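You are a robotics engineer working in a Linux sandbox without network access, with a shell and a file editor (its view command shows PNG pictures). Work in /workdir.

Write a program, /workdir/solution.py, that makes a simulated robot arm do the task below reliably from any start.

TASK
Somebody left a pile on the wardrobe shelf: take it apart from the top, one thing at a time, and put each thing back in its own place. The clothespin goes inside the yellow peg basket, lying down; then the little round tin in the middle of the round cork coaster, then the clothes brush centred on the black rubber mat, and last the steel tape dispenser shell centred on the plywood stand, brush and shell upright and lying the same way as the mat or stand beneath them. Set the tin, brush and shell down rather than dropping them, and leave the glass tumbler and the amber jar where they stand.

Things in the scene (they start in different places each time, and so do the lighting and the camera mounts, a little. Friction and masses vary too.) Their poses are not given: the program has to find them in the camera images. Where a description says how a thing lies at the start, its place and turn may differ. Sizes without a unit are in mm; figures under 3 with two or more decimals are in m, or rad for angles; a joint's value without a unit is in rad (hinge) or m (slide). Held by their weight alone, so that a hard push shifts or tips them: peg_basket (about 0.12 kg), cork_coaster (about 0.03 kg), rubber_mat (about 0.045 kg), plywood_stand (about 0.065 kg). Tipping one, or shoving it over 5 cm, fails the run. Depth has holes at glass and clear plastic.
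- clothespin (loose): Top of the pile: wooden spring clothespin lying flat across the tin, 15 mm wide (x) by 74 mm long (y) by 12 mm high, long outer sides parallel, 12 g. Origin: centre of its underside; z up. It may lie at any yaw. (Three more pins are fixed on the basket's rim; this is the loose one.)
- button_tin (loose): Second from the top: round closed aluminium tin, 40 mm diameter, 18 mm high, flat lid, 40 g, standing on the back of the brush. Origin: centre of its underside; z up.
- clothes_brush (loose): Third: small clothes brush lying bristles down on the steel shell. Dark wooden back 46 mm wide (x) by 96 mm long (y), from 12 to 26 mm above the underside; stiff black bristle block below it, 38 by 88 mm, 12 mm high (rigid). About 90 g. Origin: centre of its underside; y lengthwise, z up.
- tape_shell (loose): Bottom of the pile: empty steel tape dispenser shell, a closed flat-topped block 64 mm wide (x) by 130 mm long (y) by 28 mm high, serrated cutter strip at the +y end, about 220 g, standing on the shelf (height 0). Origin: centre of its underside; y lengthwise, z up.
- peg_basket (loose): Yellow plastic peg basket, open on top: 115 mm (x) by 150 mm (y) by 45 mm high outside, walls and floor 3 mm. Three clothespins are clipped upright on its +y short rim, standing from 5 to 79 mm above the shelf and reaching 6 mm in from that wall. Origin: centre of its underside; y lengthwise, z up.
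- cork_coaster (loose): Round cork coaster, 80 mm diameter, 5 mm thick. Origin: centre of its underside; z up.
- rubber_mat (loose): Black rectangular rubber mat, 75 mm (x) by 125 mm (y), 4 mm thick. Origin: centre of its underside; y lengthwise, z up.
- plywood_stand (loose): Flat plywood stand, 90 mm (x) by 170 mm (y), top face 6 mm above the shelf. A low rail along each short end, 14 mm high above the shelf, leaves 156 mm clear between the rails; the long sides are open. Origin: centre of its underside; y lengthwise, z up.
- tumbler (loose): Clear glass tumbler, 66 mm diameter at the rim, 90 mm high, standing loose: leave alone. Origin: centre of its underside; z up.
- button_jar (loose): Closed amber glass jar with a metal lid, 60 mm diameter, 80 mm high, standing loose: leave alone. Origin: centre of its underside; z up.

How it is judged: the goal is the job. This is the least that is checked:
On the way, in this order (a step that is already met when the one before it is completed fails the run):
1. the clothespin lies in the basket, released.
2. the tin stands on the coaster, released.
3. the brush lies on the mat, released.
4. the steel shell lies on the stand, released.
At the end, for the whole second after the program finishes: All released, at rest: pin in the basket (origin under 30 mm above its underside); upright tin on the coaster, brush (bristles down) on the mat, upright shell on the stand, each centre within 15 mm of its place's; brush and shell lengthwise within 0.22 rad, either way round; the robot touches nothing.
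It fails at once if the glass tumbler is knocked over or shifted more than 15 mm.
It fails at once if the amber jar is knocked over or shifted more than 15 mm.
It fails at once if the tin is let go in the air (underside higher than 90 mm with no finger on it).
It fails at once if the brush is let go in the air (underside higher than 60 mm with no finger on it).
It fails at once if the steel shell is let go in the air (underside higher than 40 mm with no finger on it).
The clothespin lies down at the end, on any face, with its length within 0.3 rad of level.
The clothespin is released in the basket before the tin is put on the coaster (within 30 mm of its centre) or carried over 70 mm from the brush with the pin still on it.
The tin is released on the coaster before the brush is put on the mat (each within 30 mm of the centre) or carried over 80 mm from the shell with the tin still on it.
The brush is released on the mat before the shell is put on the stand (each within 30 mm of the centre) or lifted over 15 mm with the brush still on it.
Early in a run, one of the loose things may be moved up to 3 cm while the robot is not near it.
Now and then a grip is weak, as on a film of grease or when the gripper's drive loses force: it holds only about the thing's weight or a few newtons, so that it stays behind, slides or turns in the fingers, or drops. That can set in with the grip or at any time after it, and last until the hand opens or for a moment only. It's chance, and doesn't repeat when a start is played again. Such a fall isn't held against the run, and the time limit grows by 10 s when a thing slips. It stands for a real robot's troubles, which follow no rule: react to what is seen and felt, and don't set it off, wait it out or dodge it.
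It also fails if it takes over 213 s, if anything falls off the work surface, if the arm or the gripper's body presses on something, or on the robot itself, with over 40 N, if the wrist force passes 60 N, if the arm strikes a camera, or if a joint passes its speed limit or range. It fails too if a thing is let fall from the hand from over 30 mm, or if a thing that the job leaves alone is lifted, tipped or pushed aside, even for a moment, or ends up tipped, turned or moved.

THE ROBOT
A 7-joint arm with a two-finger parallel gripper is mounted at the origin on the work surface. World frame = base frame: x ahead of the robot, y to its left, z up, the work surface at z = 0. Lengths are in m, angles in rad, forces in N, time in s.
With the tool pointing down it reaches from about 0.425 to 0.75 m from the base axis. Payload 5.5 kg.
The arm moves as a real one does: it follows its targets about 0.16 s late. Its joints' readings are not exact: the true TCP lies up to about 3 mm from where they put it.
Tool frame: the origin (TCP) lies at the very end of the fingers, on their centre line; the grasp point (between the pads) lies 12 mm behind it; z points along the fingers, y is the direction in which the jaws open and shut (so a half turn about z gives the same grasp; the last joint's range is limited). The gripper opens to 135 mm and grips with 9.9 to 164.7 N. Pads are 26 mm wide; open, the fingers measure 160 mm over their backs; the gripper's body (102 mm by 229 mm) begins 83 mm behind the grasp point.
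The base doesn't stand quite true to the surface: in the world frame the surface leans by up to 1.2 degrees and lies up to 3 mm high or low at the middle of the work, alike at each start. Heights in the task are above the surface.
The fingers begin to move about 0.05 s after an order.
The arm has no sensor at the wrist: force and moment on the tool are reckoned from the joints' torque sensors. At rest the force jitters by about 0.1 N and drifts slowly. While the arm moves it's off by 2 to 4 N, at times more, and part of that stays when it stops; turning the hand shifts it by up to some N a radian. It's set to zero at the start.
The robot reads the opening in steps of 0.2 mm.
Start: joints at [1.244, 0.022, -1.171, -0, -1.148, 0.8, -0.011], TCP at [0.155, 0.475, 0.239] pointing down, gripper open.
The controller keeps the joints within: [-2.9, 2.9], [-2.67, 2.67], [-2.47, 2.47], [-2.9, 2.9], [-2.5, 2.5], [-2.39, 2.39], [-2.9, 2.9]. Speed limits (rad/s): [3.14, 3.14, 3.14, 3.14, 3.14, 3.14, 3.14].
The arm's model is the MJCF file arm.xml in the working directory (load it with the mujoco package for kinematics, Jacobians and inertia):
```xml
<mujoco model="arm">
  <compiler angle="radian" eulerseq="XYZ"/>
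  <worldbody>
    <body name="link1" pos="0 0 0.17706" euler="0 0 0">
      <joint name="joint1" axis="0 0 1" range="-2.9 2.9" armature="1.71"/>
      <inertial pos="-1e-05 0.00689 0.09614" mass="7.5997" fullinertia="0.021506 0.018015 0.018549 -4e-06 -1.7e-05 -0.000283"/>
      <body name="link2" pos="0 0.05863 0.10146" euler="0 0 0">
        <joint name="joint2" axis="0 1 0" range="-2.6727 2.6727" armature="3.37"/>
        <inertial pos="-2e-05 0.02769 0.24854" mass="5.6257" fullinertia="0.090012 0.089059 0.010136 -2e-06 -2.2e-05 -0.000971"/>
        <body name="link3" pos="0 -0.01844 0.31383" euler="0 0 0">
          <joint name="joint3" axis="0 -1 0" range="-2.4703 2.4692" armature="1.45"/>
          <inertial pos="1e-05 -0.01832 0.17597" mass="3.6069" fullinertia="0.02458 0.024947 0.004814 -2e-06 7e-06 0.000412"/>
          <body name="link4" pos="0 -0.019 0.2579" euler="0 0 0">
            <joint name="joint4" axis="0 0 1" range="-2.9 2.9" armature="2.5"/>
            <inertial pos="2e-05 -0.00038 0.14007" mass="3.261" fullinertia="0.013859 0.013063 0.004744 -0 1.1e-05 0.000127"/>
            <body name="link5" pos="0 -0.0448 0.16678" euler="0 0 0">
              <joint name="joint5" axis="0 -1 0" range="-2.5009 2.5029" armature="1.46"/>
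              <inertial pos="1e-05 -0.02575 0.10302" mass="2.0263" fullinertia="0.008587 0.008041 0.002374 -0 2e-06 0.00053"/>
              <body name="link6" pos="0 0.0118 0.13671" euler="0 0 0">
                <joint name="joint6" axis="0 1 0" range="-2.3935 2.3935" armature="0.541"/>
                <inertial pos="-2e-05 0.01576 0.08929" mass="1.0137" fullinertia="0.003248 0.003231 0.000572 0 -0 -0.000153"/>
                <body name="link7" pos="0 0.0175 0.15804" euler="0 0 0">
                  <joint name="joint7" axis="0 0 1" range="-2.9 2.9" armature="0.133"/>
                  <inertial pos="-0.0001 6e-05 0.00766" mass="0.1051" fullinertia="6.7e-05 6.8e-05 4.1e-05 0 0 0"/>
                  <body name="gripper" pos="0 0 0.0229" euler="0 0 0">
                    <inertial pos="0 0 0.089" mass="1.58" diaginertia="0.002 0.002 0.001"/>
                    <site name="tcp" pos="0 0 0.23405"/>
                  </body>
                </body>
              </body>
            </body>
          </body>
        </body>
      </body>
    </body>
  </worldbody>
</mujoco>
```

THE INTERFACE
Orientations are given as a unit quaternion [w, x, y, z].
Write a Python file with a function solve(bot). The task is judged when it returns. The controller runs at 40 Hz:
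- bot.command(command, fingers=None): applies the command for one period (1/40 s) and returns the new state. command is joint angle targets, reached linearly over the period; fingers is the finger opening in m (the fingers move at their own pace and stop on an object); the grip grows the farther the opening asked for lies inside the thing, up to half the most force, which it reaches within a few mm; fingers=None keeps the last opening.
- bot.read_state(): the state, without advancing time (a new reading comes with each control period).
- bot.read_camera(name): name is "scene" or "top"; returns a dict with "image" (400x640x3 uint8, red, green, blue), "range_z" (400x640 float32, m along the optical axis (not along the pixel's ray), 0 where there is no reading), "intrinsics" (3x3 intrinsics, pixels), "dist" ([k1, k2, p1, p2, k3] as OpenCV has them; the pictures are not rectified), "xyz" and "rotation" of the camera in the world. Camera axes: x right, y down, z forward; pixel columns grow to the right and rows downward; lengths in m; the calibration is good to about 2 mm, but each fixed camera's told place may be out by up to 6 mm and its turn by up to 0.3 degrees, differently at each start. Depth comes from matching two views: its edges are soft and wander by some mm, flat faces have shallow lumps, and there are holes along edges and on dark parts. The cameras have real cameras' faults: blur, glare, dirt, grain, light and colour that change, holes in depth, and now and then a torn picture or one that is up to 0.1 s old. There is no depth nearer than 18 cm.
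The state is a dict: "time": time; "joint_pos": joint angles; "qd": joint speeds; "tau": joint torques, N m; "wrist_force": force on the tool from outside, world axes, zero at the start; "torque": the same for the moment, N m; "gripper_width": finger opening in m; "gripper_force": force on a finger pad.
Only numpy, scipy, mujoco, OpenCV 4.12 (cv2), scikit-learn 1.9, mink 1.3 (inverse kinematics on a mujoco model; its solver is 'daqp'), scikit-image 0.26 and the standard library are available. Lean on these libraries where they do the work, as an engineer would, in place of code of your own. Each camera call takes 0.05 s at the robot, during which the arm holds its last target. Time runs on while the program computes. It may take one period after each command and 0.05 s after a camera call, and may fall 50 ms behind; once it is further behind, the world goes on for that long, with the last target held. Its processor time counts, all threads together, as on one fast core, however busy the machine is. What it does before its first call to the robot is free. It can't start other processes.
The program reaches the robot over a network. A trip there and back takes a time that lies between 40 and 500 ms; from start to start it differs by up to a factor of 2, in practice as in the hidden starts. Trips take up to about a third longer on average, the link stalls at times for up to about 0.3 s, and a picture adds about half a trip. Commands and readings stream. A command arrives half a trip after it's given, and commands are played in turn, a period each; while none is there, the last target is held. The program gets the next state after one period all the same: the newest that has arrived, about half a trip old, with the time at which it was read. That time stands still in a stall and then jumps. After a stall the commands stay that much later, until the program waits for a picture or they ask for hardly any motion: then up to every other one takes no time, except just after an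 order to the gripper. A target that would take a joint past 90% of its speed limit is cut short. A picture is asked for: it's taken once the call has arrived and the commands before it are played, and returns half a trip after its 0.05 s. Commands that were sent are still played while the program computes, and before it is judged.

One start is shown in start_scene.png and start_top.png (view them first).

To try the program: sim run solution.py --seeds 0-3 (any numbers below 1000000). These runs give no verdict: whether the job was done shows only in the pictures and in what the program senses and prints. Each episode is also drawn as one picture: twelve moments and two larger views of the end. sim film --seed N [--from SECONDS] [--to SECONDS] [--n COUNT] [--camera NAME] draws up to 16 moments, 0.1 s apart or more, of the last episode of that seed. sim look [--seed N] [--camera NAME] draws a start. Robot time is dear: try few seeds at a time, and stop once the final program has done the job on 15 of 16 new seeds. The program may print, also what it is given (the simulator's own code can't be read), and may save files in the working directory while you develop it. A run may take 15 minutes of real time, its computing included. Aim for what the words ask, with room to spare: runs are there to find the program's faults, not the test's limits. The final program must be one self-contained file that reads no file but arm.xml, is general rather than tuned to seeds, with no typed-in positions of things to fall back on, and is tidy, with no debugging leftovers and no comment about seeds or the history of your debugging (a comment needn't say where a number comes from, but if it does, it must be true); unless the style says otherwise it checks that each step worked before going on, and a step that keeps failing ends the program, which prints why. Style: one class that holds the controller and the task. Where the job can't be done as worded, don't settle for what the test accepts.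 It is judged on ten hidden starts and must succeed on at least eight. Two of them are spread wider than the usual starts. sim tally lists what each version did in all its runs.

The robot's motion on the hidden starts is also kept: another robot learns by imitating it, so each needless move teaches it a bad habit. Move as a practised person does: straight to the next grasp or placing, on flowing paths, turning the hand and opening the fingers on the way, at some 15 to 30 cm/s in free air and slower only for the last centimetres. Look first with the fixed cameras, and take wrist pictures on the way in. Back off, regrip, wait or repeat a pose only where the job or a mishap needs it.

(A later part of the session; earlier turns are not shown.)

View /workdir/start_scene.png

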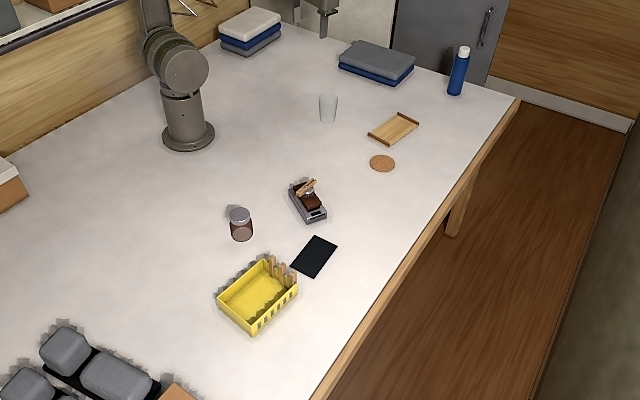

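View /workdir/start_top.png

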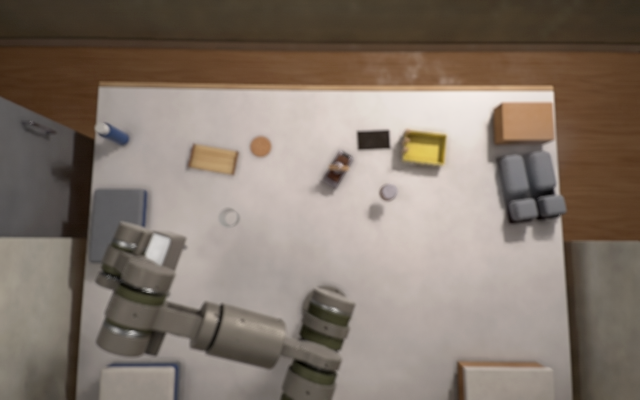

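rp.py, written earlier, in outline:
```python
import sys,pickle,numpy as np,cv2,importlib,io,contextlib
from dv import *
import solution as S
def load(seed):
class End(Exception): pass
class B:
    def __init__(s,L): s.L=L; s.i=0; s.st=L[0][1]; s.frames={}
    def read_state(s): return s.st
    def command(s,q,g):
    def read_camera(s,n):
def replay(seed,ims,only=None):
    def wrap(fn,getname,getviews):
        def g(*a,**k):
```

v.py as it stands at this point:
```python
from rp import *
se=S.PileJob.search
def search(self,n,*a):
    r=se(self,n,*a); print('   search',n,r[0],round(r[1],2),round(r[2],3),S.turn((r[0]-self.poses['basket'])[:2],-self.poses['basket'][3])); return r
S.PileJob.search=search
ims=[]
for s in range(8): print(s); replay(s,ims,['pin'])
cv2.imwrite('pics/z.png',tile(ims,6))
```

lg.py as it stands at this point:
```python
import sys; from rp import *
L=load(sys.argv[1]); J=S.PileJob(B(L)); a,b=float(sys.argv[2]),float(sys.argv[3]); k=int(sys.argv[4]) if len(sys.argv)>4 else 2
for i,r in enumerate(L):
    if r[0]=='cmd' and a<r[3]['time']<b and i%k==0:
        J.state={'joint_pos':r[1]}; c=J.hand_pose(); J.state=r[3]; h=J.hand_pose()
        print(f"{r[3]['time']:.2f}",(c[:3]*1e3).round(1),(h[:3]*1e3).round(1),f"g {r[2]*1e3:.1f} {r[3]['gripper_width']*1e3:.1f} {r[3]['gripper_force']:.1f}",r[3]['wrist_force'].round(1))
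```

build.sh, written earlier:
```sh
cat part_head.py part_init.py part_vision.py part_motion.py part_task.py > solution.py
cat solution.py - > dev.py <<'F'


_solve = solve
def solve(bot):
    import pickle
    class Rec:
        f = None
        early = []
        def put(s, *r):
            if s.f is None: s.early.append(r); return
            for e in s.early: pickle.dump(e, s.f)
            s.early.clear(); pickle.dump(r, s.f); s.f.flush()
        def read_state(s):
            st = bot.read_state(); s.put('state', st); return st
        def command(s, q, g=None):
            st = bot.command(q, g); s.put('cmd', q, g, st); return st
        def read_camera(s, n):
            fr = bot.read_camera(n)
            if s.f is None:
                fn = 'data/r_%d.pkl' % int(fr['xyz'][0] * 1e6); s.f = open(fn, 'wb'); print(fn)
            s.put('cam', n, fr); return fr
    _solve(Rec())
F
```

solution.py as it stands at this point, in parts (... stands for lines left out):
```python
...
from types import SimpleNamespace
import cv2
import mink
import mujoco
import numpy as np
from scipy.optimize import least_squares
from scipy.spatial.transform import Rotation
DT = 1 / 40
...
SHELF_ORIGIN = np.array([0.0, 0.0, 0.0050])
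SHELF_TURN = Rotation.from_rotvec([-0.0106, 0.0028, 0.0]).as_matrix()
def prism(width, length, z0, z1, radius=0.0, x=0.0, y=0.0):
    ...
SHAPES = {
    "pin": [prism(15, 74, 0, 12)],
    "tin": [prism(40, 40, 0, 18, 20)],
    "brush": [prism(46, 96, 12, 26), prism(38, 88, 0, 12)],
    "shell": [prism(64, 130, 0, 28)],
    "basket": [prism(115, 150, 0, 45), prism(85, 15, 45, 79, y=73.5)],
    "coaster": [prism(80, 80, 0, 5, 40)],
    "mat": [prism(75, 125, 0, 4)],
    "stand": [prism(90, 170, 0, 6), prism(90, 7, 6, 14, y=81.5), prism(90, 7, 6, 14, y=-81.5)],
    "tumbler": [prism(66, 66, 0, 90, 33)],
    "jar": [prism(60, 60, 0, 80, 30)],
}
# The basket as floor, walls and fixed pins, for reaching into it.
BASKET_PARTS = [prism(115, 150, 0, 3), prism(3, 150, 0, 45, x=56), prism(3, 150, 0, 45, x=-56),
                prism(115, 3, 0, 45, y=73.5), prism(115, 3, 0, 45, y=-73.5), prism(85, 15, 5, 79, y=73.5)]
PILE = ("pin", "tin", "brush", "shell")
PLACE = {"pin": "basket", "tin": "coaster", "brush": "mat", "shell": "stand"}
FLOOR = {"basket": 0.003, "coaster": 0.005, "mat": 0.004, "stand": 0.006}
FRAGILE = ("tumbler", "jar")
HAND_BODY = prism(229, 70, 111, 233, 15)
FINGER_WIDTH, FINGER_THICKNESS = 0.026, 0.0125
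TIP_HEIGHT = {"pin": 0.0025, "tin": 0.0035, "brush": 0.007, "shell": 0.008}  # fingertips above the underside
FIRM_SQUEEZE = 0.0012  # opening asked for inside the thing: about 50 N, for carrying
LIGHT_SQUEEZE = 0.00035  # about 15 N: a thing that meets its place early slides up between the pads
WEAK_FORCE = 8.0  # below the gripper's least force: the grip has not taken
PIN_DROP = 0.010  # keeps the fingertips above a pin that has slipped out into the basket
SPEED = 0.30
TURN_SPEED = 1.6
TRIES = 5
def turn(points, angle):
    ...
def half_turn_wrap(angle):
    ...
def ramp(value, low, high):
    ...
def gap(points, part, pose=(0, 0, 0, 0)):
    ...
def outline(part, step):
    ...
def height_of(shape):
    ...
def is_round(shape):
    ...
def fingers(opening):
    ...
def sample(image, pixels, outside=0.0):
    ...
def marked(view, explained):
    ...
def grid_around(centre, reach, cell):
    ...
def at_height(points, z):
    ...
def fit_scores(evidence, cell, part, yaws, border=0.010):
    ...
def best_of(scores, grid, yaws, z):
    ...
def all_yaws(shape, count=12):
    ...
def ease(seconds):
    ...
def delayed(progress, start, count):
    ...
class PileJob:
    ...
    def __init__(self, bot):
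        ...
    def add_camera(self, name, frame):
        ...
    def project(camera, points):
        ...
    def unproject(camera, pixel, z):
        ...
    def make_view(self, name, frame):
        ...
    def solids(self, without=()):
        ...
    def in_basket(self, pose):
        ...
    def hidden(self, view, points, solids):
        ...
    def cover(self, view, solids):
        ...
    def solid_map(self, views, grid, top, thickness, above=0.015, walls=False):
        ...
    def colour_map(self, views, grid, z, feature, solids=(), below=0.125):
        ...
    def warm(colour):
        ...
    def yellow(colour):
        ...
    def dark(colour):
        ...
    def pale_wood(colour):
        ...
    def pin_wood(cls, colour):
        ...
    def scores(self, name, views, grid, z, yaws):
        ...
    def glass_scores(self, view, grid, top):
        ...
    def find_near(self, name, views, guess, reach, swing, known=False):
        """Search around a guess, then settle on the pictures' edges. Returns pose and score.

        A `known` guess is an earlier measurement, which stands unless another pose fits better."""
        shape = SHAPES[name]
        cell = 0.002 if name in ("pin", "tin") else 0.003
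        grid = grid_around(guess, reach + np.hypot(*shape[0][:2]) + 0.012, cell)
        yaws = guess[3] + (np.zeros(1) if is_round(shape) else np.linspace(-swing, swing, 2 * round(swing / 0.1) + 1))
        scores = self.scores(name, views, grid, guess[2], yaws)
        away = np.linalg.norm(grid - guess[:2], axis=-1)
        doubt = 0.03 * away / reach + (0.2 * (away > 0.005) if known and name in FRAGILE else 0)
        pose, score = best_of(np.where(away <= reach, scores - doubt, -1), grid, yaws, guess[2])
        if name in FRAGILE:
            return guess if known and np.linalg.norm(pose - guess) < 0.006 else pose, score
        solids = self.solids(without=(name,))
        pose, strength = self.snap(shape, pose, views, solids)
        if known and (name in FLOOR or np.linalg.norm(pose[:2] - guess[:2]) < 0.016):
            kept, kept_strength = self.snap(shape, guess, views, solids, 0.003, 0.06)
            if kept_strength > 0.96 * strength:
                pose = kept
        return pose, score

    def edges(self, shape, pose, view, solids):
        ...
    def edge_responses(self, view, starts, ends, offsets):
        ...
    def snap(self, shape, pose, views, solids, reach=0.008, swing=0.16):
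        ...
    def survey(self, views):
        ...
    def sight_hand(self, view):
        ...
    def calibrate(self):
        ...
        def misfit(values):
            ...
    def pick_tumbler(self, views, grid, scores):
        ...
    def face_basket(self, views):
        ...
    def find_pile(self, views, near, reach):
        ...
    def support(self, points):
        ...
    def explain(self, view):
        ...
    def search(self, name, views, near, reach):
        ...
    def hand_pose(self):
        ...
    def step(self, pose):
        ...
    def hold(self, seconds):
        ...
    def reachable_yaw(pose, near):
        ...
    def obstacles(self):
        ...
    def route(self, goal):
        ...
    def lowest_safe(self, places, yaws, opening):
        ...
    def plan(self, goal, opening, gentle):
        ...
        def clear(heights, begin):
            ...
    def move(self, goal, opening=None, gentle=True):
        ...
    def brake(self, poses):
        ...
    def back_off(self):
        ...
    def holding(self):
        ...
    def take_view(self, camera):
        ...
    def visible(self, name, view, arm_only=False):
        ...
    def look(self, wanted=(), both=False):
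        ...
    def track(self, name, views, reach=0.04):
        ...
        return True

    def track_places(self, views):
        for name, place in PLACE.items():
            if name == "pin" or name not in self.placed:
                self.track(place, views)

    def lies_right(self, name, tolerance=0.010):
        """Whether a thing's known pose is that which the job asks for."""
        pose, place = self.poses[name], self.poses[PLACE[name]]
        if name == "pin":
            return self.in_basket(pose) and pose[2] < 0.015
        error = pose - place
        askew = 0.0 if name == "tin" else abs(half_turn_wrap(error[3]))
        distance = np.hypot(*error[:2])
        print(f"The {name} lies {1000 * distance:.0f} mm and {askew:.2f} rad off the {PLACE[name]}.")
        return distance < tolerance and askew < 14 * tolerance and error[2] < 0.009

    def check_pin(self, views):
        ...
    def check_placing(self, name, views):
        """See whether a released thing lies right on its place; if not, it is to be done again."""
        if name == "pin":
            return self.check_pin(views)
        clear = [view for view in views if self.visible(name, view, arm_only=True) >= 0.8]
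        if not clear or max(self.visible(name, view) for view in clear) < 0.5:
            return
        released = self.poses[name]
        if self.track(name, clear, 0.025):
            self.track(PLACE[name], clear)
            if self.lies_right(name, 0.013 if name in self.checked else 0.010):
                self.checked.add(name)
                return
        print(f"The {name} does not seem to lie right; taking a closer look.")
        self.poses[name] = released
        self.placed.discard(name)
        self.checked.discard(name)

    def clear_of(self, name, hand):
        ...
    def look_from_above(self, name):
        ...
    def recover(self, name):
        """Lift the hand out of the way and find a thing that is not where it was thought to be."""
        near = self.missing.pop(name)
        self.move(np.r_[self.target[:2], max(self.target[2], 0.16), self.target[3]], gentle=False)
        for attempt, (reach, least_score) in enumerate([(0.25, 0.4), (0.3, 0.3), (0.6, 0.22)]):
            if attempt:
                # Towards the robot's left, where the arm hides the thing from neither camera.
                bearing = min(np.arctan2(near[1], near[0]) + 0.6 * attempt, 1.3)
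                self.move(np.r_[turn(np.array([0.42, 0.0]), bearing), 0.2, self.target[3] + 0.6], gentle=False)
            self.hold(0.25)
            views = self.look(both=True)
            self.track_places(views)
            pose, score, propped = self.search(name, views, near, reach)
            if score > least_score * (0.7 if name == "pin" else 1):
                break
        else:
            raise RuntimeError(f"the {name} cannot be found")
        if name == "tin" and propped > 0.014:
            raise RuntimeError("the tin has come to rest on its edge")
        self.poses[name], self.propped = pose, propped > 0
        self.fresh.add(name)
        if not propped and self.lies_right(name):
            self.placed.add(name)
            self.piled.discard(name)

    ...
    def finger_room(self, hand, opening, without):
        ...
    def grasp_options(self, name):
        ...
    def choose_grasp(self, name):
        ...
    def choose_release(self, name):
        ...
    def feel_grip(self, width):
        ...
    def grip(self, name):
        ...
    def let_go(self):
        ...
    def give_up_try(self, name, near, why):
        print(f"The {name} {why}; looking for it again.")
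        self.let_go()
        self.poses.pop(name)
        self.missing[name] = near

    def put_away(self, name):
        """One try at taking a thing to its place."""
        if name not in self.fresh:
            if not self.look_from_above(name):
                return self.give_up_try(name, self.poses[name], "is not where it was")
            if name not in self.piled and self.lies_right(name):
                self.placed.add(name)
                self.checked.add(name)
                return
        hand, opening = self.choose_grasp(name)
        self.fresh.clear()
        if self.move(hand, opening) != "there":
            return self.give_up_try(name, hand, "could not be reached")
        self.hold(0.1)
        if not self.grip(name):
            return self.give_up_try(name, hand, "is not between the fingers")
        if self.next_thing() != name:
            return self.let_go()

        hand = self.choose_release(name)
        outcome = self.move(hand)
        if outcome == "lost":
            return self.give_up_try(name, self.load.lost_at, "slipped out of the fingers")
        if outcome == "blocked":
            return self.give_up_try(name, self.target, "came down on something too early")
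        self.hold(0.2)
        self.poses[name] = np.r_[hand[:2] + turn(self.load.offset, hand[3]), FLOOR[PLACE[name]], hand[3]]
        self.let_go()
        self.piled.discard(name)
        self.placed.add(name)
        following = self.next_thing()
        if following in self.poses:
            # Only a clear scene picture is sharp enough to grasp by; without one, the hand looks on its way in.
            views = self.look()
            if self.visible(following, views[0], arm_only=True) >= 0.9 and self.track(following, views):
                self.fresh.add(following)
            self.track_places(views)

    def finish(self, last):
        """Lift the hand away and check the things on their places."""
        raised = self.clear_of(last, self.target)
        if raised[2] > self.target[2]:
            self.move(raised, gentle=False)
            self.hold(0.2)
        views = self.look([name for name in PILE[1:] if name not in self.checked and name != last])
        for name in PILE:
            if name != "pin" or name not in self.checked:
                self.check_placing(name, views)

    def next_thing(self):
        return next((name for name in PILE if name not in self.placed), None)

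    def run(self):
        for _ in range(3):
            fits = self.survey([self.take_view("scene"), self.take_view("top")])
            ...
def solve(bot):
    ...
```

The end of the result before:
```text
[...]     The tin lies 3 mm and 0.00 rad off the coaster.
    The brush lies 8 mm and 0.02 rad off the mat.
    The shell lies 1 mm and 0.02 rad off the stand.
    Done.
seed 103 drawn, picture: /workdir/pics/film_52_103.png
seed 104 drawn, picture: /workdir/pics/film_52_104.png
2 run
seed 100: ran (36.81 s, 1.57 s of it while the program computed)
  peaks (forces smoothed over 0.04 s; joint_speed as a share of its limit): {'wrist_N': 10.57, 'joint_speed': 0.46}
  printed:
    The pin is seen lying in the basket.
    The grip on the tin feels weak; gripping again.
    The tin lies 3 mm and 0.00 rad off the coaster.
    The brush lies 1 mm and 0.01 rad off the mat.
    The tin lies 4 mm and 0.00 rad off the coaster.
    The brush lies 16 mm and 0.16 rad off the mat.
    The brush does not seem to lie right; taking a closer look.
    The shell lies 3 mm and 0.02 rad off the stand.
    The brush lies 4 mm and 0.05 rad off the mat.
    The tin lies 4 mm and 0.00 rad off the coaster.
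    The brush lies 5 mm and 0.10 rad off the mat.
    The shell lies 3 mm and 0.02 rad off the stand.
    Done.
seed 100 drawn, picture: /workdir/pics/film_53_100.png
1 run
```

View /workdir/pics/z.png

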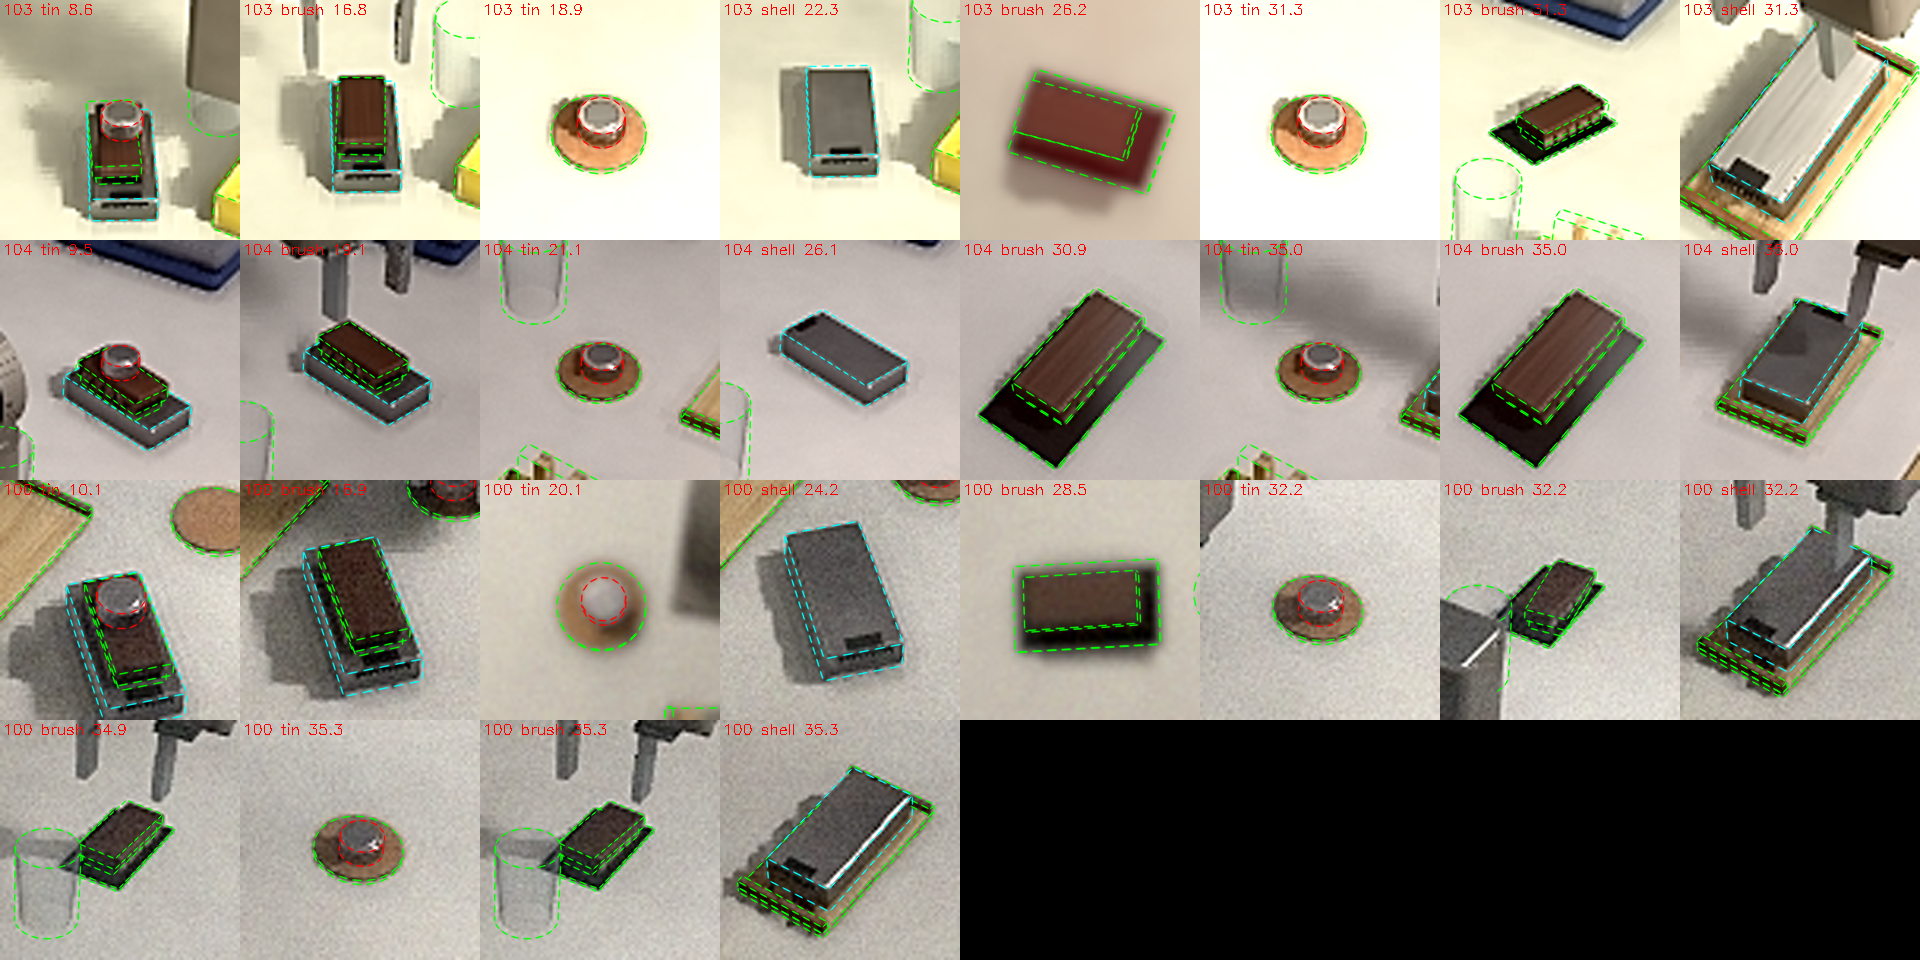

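```bash
cd /workdir; cat > v.py <<'E'
from rp import *
ims=[]
for seed in(103,104,100):
    b=B(load(seed)); J=S.PileJob(b); look=J.look; lr=J.lies_right
    def lk(*a,**k):
        v=look(*a,**k)
        if J.next_thing()=='brush' and np.linalg.norm((J.hand_seen-J.poses['brush'])[:2])<.03:
            c=J.poses['brush']+[0,0,.03,0]
            ims.append(crop(S,J,v[0],b.frames['scene'],[],c,32,448)); ims.append(crop(S,J,v[0],b.frames['scene'],['brush','hand','shell'],c,32,448))
        return v
    def l(n,*a):
        e=J.poses[n]-J.poses[S.PLACE[n]]; print(seed,n,'world',e[:2]*1e3,'place frame',S.turn(e[:2],-J.poses[S.PLACE[n]][3])*1e3); return lr(n,*a)
    J.look=lk; J.lies_right=l
    try: J.run()
    except End: pass
    print('sight resid',[(J.project(J.cameras['scene'],p)-px).round(1) for p,px in J.sightings],'ties',len(J.ties),J.correction.round(1))
cv2.imwrite('pics/z.png',tile(ims,4))
E
OPENBLAS_NUM_THREADS=1 python v.py | grep -v ^The; python lg.py 104 20.5 26.2 5
```

View /workdir/pics/z.png

```text
103 pin world [0.353 5.017] place frame [0.924 4.944]
103 tin world [0.5 3. ] place frame [0.5 3. ]
103 brush world [6.933 4.7  ] place frame [5.148 6.607]
103 tin world [0.5 3.5] place frame [0.5 3.5]
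103 brush world [9.433 2.7  ] place frame [8.197 5.393]
103 shell world [-1.5  1.6] place frame [-1.396  1.692]
Done.
sight resid [array([-0.2,  0.4]), array([0., 0.]), array([ 0.1, -0.3]), array([ 0.2, -0.2])] ties 4 [ 0.8 -0.2 -0.2  0.2  2.2  0.5 -1.5  0.3 -1.   0.1 -1.6  1.2]
104 pin world [-0.153 -2.991] place frame [ 0.007 -2.995]
104 tin world [2.  2.5] place frame [2.  2.5]
104 brush world [1.7 8.1] place frame [1.581 8.124]
104 tin world [2.  2.5] place frame [2.  2.5]
104 brush world [1.7 8.1] place frame [1.581 8.124]
104 shell world [-0.5 -0.5] place frame [-0.513 -0.486]
Done.
sight resid [array([0.1, 0.2]), array([-0.1,  0. ]), array([0.1, 0.2]), array([ 0., -0.])] ties 4 [ 1.4  0.2  1.2  0.5 -0.4  0.6 -0.1 -1.5 -1.4  0.9 -0.4  0. ]
100 pin world [ 2.588 -4.932] place frame [ 1.593 -5.337]
100 tin world [ 2.  -2.5] place frame [ 2.  -2.5]
100 brush world [ 0.5 -1. ] place frame [ 0.465 -1.017]
100 tin world [ 3. -2.] place frame [ 3. -2.]
100 brush world [16.3 -0.7] place frame [16.288 -0.939]
100 shell world [2.5 0.5] place frame [2.494 0.53 ]
100 brush world [ 4.3 -0.5] place frame [ 4.292 -0.563]
100 tin world [ 3.5 -1.5] place frame [ 3.5 -1.5]
100 brush world [ 5.3 -0.5] place frame [ 5.292 -0.578]
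100 shell world [2.5 1.5] place frame [2.482 1.53 ]
Done.
sight resid [array([-0.1,  0.2]), array([-0.1, -0.3]), array([0.1, 0.3]), array([ 0. , -0.2])] ties 4 [-0.3 -0.1 -0.3 -0.8 -0.2 -0.8  0.4 -1.1  1.2  0.7  0.5  0.5]
20.60 [451.2 391.1  35. ] [451.1 391.1  36.3] g 44.0 72.1 0.0 [-0.7  2.3  2.1]
20.73 [451.2 391.1  35. ] [451.2 391.2  35.4] g 44.0 69.8 0.0 [-0.8  2.3  2.2]
21.22 [451.2 391.1  35.2] [451.3 391.2  35.2] g 44.5 45.7 71.5 [-1.   2.1  3.6]
21.24 [451.2 391.1  41.1] [451.3 391.3  35.3] g 44.5 45.7 71.5 [-1.   2.1  3.6]
21.47 [453.5 389.3  58.6] [451.3 391.2  35.2] g 44.5 45.7 71.5 [-1.   2.1  3.6]
21.59 [463.6 381.8  82.4] [451.2 391.3  35.2] g 44.5 45.7 54.1 [-1.1  2.4  3.5]
21.72 [483.3 366.5 100. ] [451.3 391.3  35.3] g 44.5 45.7 53.6 [-1.   2.3  3.5]
21.84 [510.  344.3 105.8] [452.  391.9  39.8] g 44.5 45.7 53.7 [-0.1  2.1 -2.2]
21.96 [537.9 319.2 106. ] [453.7 388.7  57.1] g 44.5 45.7 53.7 [-2.5  2.2 -0.6]
22.09 [564.7 292.8 106. ] [468.2 380.2  82. ] g 44.5 45.7 53.7 [-2.9  3.7 -2.3]
22.22 [590. 265. 106.] [489.5 364.1 100.2] g 44.5 45.7 53.7 [-1.5  2.8  0.7]
22.34 [613.6 235.9 106. ] [514.  341.1 105.4] g 44.5 45.7 53.7 [-3.3  4.5 -0.2]
22.47 [635.4 205.2 106. ] [541.2 316.5 106.6] g 44.5 45.7 53.7 [-2.3  4.   0.1]
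22.59 [655.  173.2 106. ] [567.4 290.2 106.9] g 44.5 45.7 53.7 [-2.4  3.2 -0.8]
22.72 [672.1 139.8 106. ] [592.4 262.4 107. ] g 44.5 45.7 53.7 [-0.7  3.   0.5]
22.83 [686.5 105.1 106. ] [614.3 235.2 107. ] g 44.5 45.7 53.7 [-2.   2.6 -0.7]
22.96 [698.   69.3 106. ] [635.9 204.7 107. ] g 44.5 45.7 53.7 [-1.5  3.8 -0.5]
23.09 [706.3  32.7 106. ] [656.5 170.5 107. ] g 44.5 45.7 53.7 [-0.8  3.4 -1.7]
23.21 [711.4  -4.5 106. ] [672.2 139.4 107. ] g 44.5 45.7 53.7 [-0.9  3.  -1. ]
23.34 [713.3 -42.  106. ] [687.2 102.4 107. ] g 44.5 45.7 53.7 [-1.1  3.4 -0.1]
23.46 [712.1 -79.6 106. ] [697.6  69.  107. ] g 44.5 45.7 53.7 [-0.7  3.2 -1.5]
23.59 [ 708.1 -116.9  106. ] [706.1  30.  107. ] g 44.5 45.7 53.7 [-0.2  3.1 -3.1]
23.72 [ 701.2 -153.8  106. ] [710.8  -7.1 107. ] g 44.5 45.7 53.7 [ 0.3  2.5 -1. ]
23.84 [ 692.  -190.2  105.6] [712.4 -44.6 106.9] g 44.5 45.7 53.7 [-1.1  2.   0.4]
23.97 [ 680.5 -226.    99.9] [710.9 -82.  106.9] g 44.5 45.7 53.7 [1.1 2.1 0.6]
24.09 [ 667.1 -261.1   85. ] [ 706.6 -119.2  106.9] g 44.5 45.7 53.7 [-0.8  1.5 -1.3]
24.22 [ 652.  -295.5   63.5] [ 699.7 -156.1  106.7] g 44.5 45.7 53.7 [ 0.8  0.7 -0.8]
24.33 [ 635.4 -328.8   43.9] [ 691.3 -190.1  106.3] g 44.5 45.7 53.6 [2.5 1.4 0.9]
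24.47 [ 620.4 -356.4   32.7] [ 677.3 -227.7   97.7] g 44.5 45.7 53.7 [1.  3.5 1. ]
24.59 [ 610.3 -373.8   30. ] [ 664.3 -262.8   81.3] g 45.4 45.7 53.7 [1.5 2.6 0.3]
24.71 [ 606.2 -380.7   28.1] [ 650.4 -294.9   64.3] g 45.4 45.7 53.7 [ 1.8  0.7 -1.5]
24.84 [ 605.8 -381.5   22.7] [ 633.9 -329.    48.5] g 45.4 45.7 53.7 [-0.8  0.4  0. ]
24.97 [ 605.8 -381.5   16. ] [ 620.7 -354.    39.5] g 45.6 46.0 27.1 [ 0.   1.5 -0.9]
25.08 [ 605.8 -381.5   12. ] [ 612.8 -369.3   34.4] g 45.6 46.0 27.0 [-0.3  0.6  0.5]
25.22 [ 605.8 -381.5   11.3] [ 608.5 -376.8   28.6] g 45.6 46.0 27.0 [-0.7  1.7  0.3]
25.34 [ 605.8 -381.5   11.3] [ 607.4 -378.7   21.8] g 45.6 46.2 20.3 [-1.3  2.6  1. ]
25.47 [ 605.8 -381.5   11.3] [ 606.4 -380.1   15.6] g 58.2 46.2 20.3 [-0.6  1.8  0.7]
25.59 [ 605.8 -381.5   11.3] [ 606.1 -380.8   12.4] g 58.2 46.2 20.3 [0.3 2.4 0.3]
```

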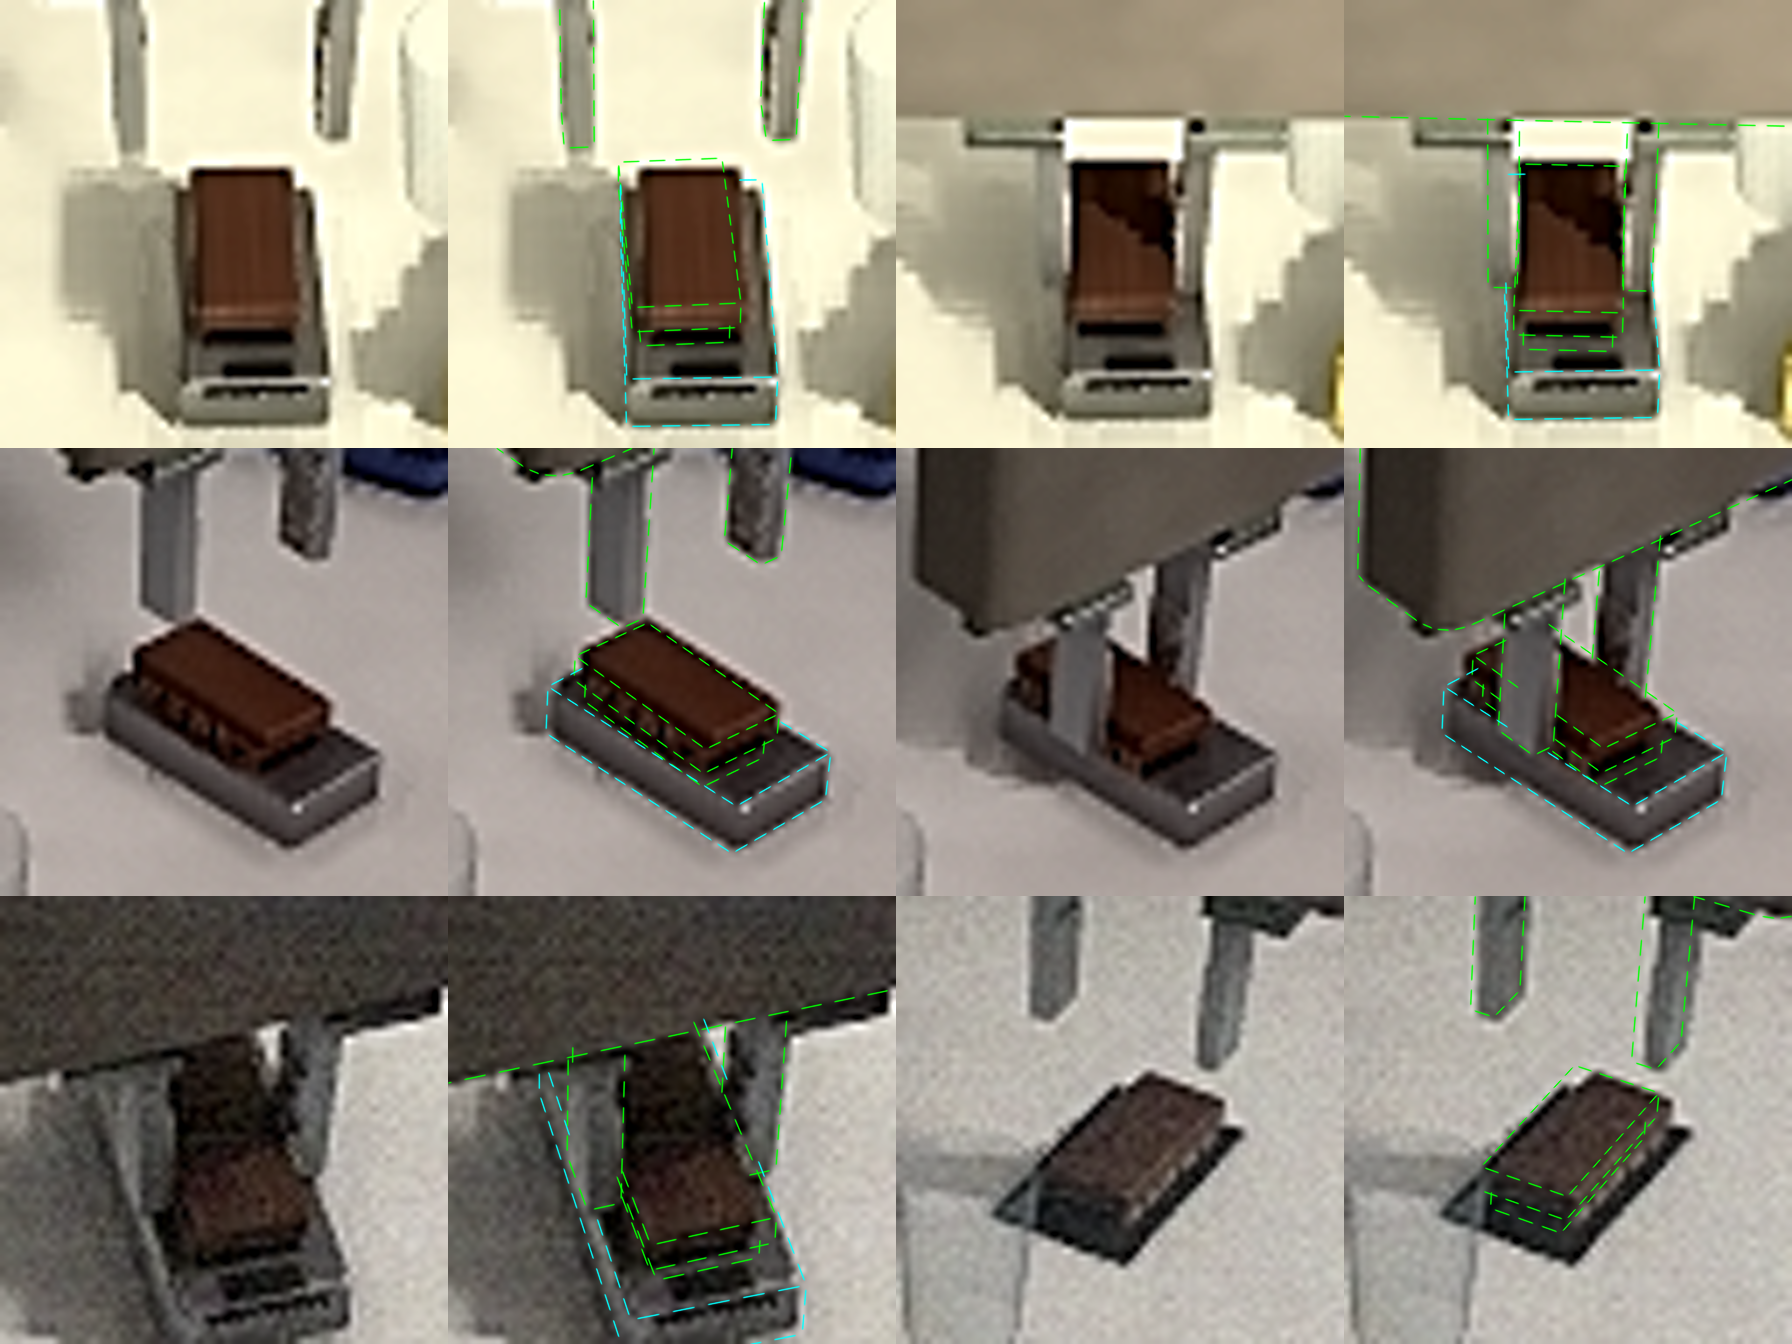

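```bash
cd /workdir; cat > fitb.py <<'E'
from rp import *
import copy
from multiprocessing import Pool
def collect(seed):
    b=B(load(seed)); J=S.PileJob(b); rec=[]; tr=J.track
    def t(n,views,*a):
        g=J.poses[n].copy(); r=tr(n,views,*a)
        if n=='brush' and r and views[0].camera is J.cameras['scene'] and J.visible(n,views[0])>.85:
            p=J.poses[n]; pl=n in J.placed or n not in J.piled
            if not pl or np.hypot(*(p-J.poses['mat'])[:2])<.02: rec.append((seed,copy.copy(views[0]),copy.deepcopy(J.cameras['scene']),p.copy(),copy.deepcopy(J.solids((n,))),J.poses['mat'].copy() if pl else None))
        return r
    J.track=t
    with contextlib.redirect_stdout(io.StringIO()):
        try: J.run()
        except Exception: pass
    return rec
R=[r for s in(0,1,2,3,4,5,6,7,100,103,104,105) for r in collect(s)]
J=S.PileJob(B(load(0)))
for r in R: r[1].camera=r[2]
def ev(p):
    sh=[S.prism(p[0],p[1],p[2],p[3]),S.prism(p[4],p[5],0,p[2])]
    o=[J.snap(sh,r[3],[r[1]],r[4],.006,.1) for r in R]
    return np.mean([x[1] for x in o]),np.array([x[0]-r[3] for x,r in zip(o,R)])
print(len(R)); p=np.array([46,96,12,26,38,88.]); b=ev(p)[0]; print(b)
with Pool(4) as P:
  for st in(2,2,2,1,1,1):
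    C=[p+sg*st*np.eye(6)[i] for i in range(6) for sg in(1,-1)]; v=np.array([x[0] for x in P.map(ev,C)]).reshape(6,2)
    q=p+st*np.where(v.max(1)>b,np.where(v[:,0]>v[:,1],1,-1),0); c=ev(q)[0]
    if c<v.max(): q,c=C[v.argmax()],v.max()
    if c>b: p,b=q,c
    print(p,round(b,4))
d=ev(p)[1]
for r,x in zip(R,d):
    u=r[2].place[:2]-r[3][:2]; u/=np.linalg.norm(u)
    print(r[0],'shift toward camera %.1f'%(x[:2]@u*1e3), '' if r[5] is None else (((r[3]-r[5])[:2]*1e3).round(1),((r[3]+x-r[5])[:2]*1e3).round(1)))
E
OPENBLAS_NUM_THREADS=1 python fitb.py
```

```text
30
0.4804564354335595
[48. 94. 10. 28. 40. 86.] 0.488
[50. 92.  8. 26. 38. 84.] 0.499
[48. 94.  6. 26. 40. 82.] 0.5074
[48. 94.  6. 26. 40. 81.] 0.5096
[48. 94.  6. 25. 40. 81.] 0.5101
[48. 94.  6. 25. 41. 81.] 0.5105
0 shift toward camera -0.4 
0 shift toward camera -1.4 (array([ 1.5, -2.5]), array([ 0.1, -1.5]))
1 shift toward camera 1.4 
1 shift toward camera -2.6 (array([ 1.9, -1.7]), array([0.1, 0.3]))
1 shift toward camera -2.6 (array([ 1.9, -2.1]), array([0.5, 0.1]))
2 shift toward camera -0.4 
2 shift toward camera -2.0 (array([2.5, 2.5]), array([0.9, 3.7]))
2 shift toward camera -1.9 (array([2.5, 3. ]), array([0.9, 4. ]))
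3 shift toward camera -0.0 
3 shift toward camera 3.5 (array([ 3.8, -2.7]), array([ 5.8, -5.7]))
4 shift toward camera 1.4 
4 shift toward camera -2.6 (array([1. , 1.5]), array([-0.6,  3.5]))
5 shift toward camera 0.1 
5 shift toward camera 0.2 (array([ 2.5, -1. ]), array([ 2.1, -1.4]))
5 shift toward camera 0.6 (array([ 4., -3.]), array([ 3.2, -4. ]))
6 shift toward camera -1.7 
6 shift toward camera -1.7 (array([ 1. , -0.5]), array([-4. , -1.5]))
6 shift toward camera -0.8 (array([ 1.4, -1.3]), array([-3.2, -3.1]))
100 shift toward camera -2.7 
100 shift toward camera -0.1 (array([15.3, -0.2]), array([15.9,  0.2]))
100 shift toward camera 0.9 (array([ 4.3, -0.5]), array([ 6.3, -0.5]))
100 shift toward camera 0.0 (array([ 5.3, -0.5]), array([ 5.3, -0.5]))
103 shift toward camera -3.7 
103 shift toward camera -0.8 (array([8.4, 2.7]), array([6.4, 2.7]))
104 shift toward camera -1.8 
104 shift toward camera -0.0 (array([1.2, 8.6]), array([0.2, 7.6]))
104 shift toward camera -0.0 (array([1.7, 8.1]), array([0.7, 7.1]))
105 shift toward camera -1.9 
105 shift toward camera 1.6 (array([3., 1.]), array([4.6, 0. ]))
105 shift toward camera 0.9 (array([ 4.5, -0.5]), array([ 4.5, -1.5]))
```

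```bash
cd /workdir; cat >> fitb.py <<'E'
E
python - <<'E'
s=open('fitb.py').read()
s=s[:s.index("def ev(p)")]+'''
import inspect,textwrap
src=textwrap.dedent(inspect.getsource(S.PileJob.edge_responses))
rng=np.random.default_rng(0); N=[rng.normal(0,1,(6,4))*[.004,.004,0,.1] for r in R]
def ev(a):
    p,k=a; ns=dict(vars(S)); exec(src.replace("    contrast =",f"    profile = (profile - {k} * profile.mean(-1, keepdims=True)) * {1+2*k}\\n    contrast ="),ns); S.PileJob.edge_responses=ns['edge_responses']
    sh=[S.prism(p[0],p[1],p[2],p[3]),S.prism(p[4],p[5],0,p[2])]; E=[];sp=[]
    for r,n in zip(R,N):
        base=r[3] if r[5] is None or r[0] in(103,104) else np.r_[r[5][:2],r[3][2],r[3][3]-S.half_turn_wrap(r[3][3]-r[5][3])]
        o=np.array([J.snap(sh,base+d,[r[1]],r[4])[0] for d in n]); sp.append(np.linalg.norm((o-np.median(o,0))[:,:2],axis=1))
        if r[5] is not None and r[0] not in(103,104): E.append(o-base)
    E=np.vstack(E); return p,k,'mean',E[:,:2].mean(0)*1e3,'rms %.1f max %.1f yaw rms %.3f spread %.1f'%(np.sqrt((E[:,:2]**2).sum(1).mean())*1e3,np.hypot(*E[:,:2].T).max()*1e3,np.sqrt((E[:,3]**2).mean()),np.sqrt(np.mean(np.square(sp)))*1e3)
with Pool(4) as P:
    for r in P.map(ev,[(p,k) for p in([46,96,12,26,38,88],[46,94,6,25,40,82],[48,94,6,25,41,81],[46,96,6,26,40,84]) for k in(0,.5,.75,.9)]): print(*r)
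'''
open('fitb2.py','w').write(s)
E
OPENBLAS_NUM_THREADS=1 python fitb2.py
```

```text
[46, 96, 12, 26, 38, 88] 0 mean [ 3.316 -1.015] rms 5.4 max 17.5 yaw rms 0.072 spread 2.7
[46, 96, 12, 26, 38, 88] 0.5 mean [ 3.331 -1.055] rms 5.5 max 17.5 yaw rms 0.072 spread 2.7
[46, 96, 12, 26, 38, 88] 0.75 mean [ 3.284 -1.183] rms 5.5 max 17.1 yaw rms 0.072 spread 2.4
[46, 96, 12, 26, 38, 88] 0.9 mean [ 2.581 -1.58 ] rms 5.6 max 17.3 yaw rms 0.070 spread 2.3
[46, 94, 6, 25, 40, 82] 0 mean [2.256 0.131] rms 4.5 max 13.9 yaw rms 0.062 spread 2.2
[46, 94, 6, 25, 40, 82] 0.5 mean [2.269 0.135] rms 4.4 max 13.9 yaw rms 0.066 spread 2.0
[46, 94, 6, 25, 40, 82] 0.75 mean [2.183 0.027] rms 4.4 max 14.3 yaw rms 0.070 spread 1.9
[46, 94, 6, 25, 40, 82] 0.9 mean [ 2.074 -0.235] rms 5.3 max 17.9 yaw rms 0.084 spread 2.6
[48, 94, 6, 25, 41, 81] 0 mean [ 1.503 -0.236] rms 4.9 max 14.2 yaw rms 0.059 spread 2.7
[48, 94, 6, 25, 41, 81] 0.5 mean [ 1.537 -0.268] rms 4.9 max 14.2 yaw rms 0.059 spread 2.7
[48, 94, 6, 25, 41, 81] 0.75 mean [ 1.681 -0.479] rms 5.1 max 17.5 yaw rms 0.069 spread 2.5
[48, 94, 6, 25, 41, 81] 0.9 mean [ 2.321 -0.491] rms 5.5 max 17.5 yaw rms 0.077 spread 2.5
[46, 96, 6, 26, 40, 84] 0 mean [ 2.66  -1.241] rms 5.4 max 17.8 yaw rms 0.058 spread 2.8
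[46, 96, 6, 26, 40, 84] 0.5 mean [ 2.805 -1.304] rms 5.5 max 17.8 yaw rms 0.059 spread 2.6
[46, 96, 6, 26, 40, 84] 0.75 mean [ 2.767 -1.647] rms 5.5 max 17.8 yaw rms 0.065 spread 2.6
[46, 96, 6, 26, 40, 84] 0.9 mean [ 2.763 -2.301] rms 6.0 max 17.4 yaw rms 0.082 spread 2.9
```

```bash
cd /workdir; python - <<'E'
def rep(s,a,b):
    assert s.count(a)==1,a
    return s.replace(a,b)
s=open('part_head.py').read()
s=rep(s,"# The basket as floor",'''# Where edges show in the pictures: the brush's colour changes lower down than its back begins.
LOOKS = {**SHAPES, "brush": [prism(46, 94, 6, 25), prism(40, 82, 0, 6)]}
# The basket as floor''')
open('part_head.py','w').write(s)
s=open('part_vision.py').read()
s=rep(s,"self.snap(shape, pose, views, solids)","self.snap(LOOKS[name], pose, views, solids)")
s=rep(s,"self.snap(shape, guess, views, solids,","self.snap(LOOKS[name], guess, views, solids,")
open('part_vision.py','w').write(s)
s=open('part_task.py').read()
s=rep(s,"def lies_right(self, name, tolerance=0.010):","def lies_right(self, name):")
s=rep(s,"distance < tolerance and askew < 14 * tolerance","distance < 0.010 and askew < 0.14")
s=rep(s,"self.lies_right(name, 0.013 if name in self.checked else 0.010)","self.lies_right(name)")
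s=rep(s,'''        self.placed.discard(name)
        self.checked.discard(name)

''','''        self.placed.discard(name)

''')
s=rep(s,'''        self.missing[name] = near
''','''        self.missing[name] = near
        # It may have knocked something that was already put away.
        self.checked = {other for other in self.checked if np.linalg.norm(self.poses[other][:2] - near[:2]) > 0.15}
''')
a=s.index("        views = self.look([name for name in PILE[1:] if name not in self.checked"); b=s.index("    def next_thing")
s=s[:a]+'''        unchecked = [name for name in PILE if name not in self.checked]
        if unchecked:
            views = self.look([name for name in unchecked if name not in ("pin", last)])
            for name in unchecked:
                self.check_placing(name, views)

'''+s[b:]
s=rep(s,'"""Lift the hand away and check the things on their places."""','"""Lift the hand away and check whatever has not yet been seen on its place."""')
open('part_task.py','w').write(s)
E
sh build.sh; awk 'length>120' solution.py; export OPENBLAS_NUM_THREADS=1; python stress.py | grep -v "^[0-9]"; sim run solution.py --seeds 200-207 | grep -v "printed:\|drawn"
```

```text
   holes ['tumbler:7mm,0.00'] []
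   holes ['jar:11mm,0.00'] []
   veil ['brush:8mm,0.08'] []
   dark ['pin:10mm,0.01', 'tin:11mm,0.01'] []
   veil ['pin:11mm,0.01', 'tin:12mm,0.01'] []
   holes ['jar:7mm,0.00', 'shell:21mm,0.50'] []
   dark ['pin:8mm,0.18', 'brush:6mm,0.11'] []
   holes ['pin:6mm,0.19'] []
   holes ['jar:7mm,0.00'] []
   bright ['stand:12mm,0.06'] []
seed 200: ran (34.1 s, 1.52 s of it while the program computed)
  peaks (forces smoothed over 0.04 s; joint_speed as a share of its limit): {'wrist_N': 14.88, 'joint_speed': 0.63}
    The pin is seen lying in the basket.
    The tin lies 4 mm and 0.00 rad off the coaster.
    The brush lies 4 mm and 0.01 rad off the mat.
    The shell lies 4 mm and 0.00 rad off the stand.
    Done.
seed 201: ran (34.73 s, 1.48 s of it while the program computed)
  peaks (forces smoothed over 0.04 s; joint_speed as a share of its limit): {'wrist_N': 13.91, 'joint_speed': 0.57}
    The pin is seen lying in the basket.
    The tin lies 3 mm and 0.00 rad off the coaster.
    The brush lies 4 mm and 0.01 rad off the mat.
    The shell lies 3 mm and 0.01 rad off the stand.
    Done.
seed 202: ran (34.33 s, 1.43 s of it while the program computed)
  peaks (forces smoothed over 0.04 s; joint_speed as a share of its limit): {'wrist_N': 16.47, 'joint_speed': 0.49}
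    The pin is seen lying in the basket.
    The tin lies 3 mm and 0.00 rad off the coaster.
    The brush lies 8 mm and 0.06 rad off the mat.
    The shell lies 3 mm and 0.01 rad off the stand.
    Done.
seed 203: ran (35.8 s, 1.52 s of it while the program computed)
  peaks (forces smoothed over 0.04 s; joint_speed as a share of its limit): {'wrist_N': 5.3, 'joint_speed': 0.63}
    The pin is seen lying in the basket.
    The tin lies 2 mm and 0.00 rad off the coaster.
    The brush lies 1 mm and 0.05 rad off the mat.
    The grip on the shell feels weak; gripping again.
    The shell lies 1 mm and 0.09 rad off the stand.
    Done.
seed 204: ran (32.12 s, 1.4 s of it while the program computed)
  peaks (forces smoothed over 0.04 s; joint_speed as a share of its limit): {'wrist_N': 5.87, 'joint_speed': 0.59}
    The pin is seen lying in the basket.
    The tin lies 3 mm and 0.00 rad off the coaster.
    The brush lies 4 mm and 0.01 rad off the mat.
    The shell lies 6 mm and 0.03 rad off the stand.
    Done.
seed 205: ran (36.78 s, 1.54 s of it while the program computed)
  peaks (forces smoothed over 0.04 s; joint_speed as a share of its limit): {'wrist_N': 14.43, 'joint_speed': 0.37}
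    The pin is seen lying in the basket.
    The tin lies 4 mm and 0.00 rad off the coaster.
    The brush lies 3 mm and 0.01 rad off the mat.
    The shell lies 1 mm and 0.01 rad off the stand.
    Done.
seed 206: ran (37.3 s, 1.41 s of it while the program computed)
  peaks (forces smoothed over 0.04 s; joint_speed as a share of its limit): {'wrist_N': 15.04, 'joint_speed': 0.28}
    The pin was released in the basket.
    The tin lies 3 mm and 0.00 rad off the coaster.
    The brush lies 4 mm and 0.05 rad off the mat.
    The shell lies 7 mm and 0.01 rad off the stand.
    Done.
seed 207: ran (34.33 s, 1.49 s of it while the program computed)
  peaks (forces smoothed over 0.04 s; joint_speed as a share of its limit): {'wrist_N': 5.81, 'joint_speed': 0.36}
    The tin lies 1 mm and 0.00 rad off the coaster.
    The brush lies 5 mm and 0.01 rad off the mat.
    The pin is seen lying in the basket.
    The shell lies 5 mm and 0.01 rad off the stand.
    Done.
8 run
```

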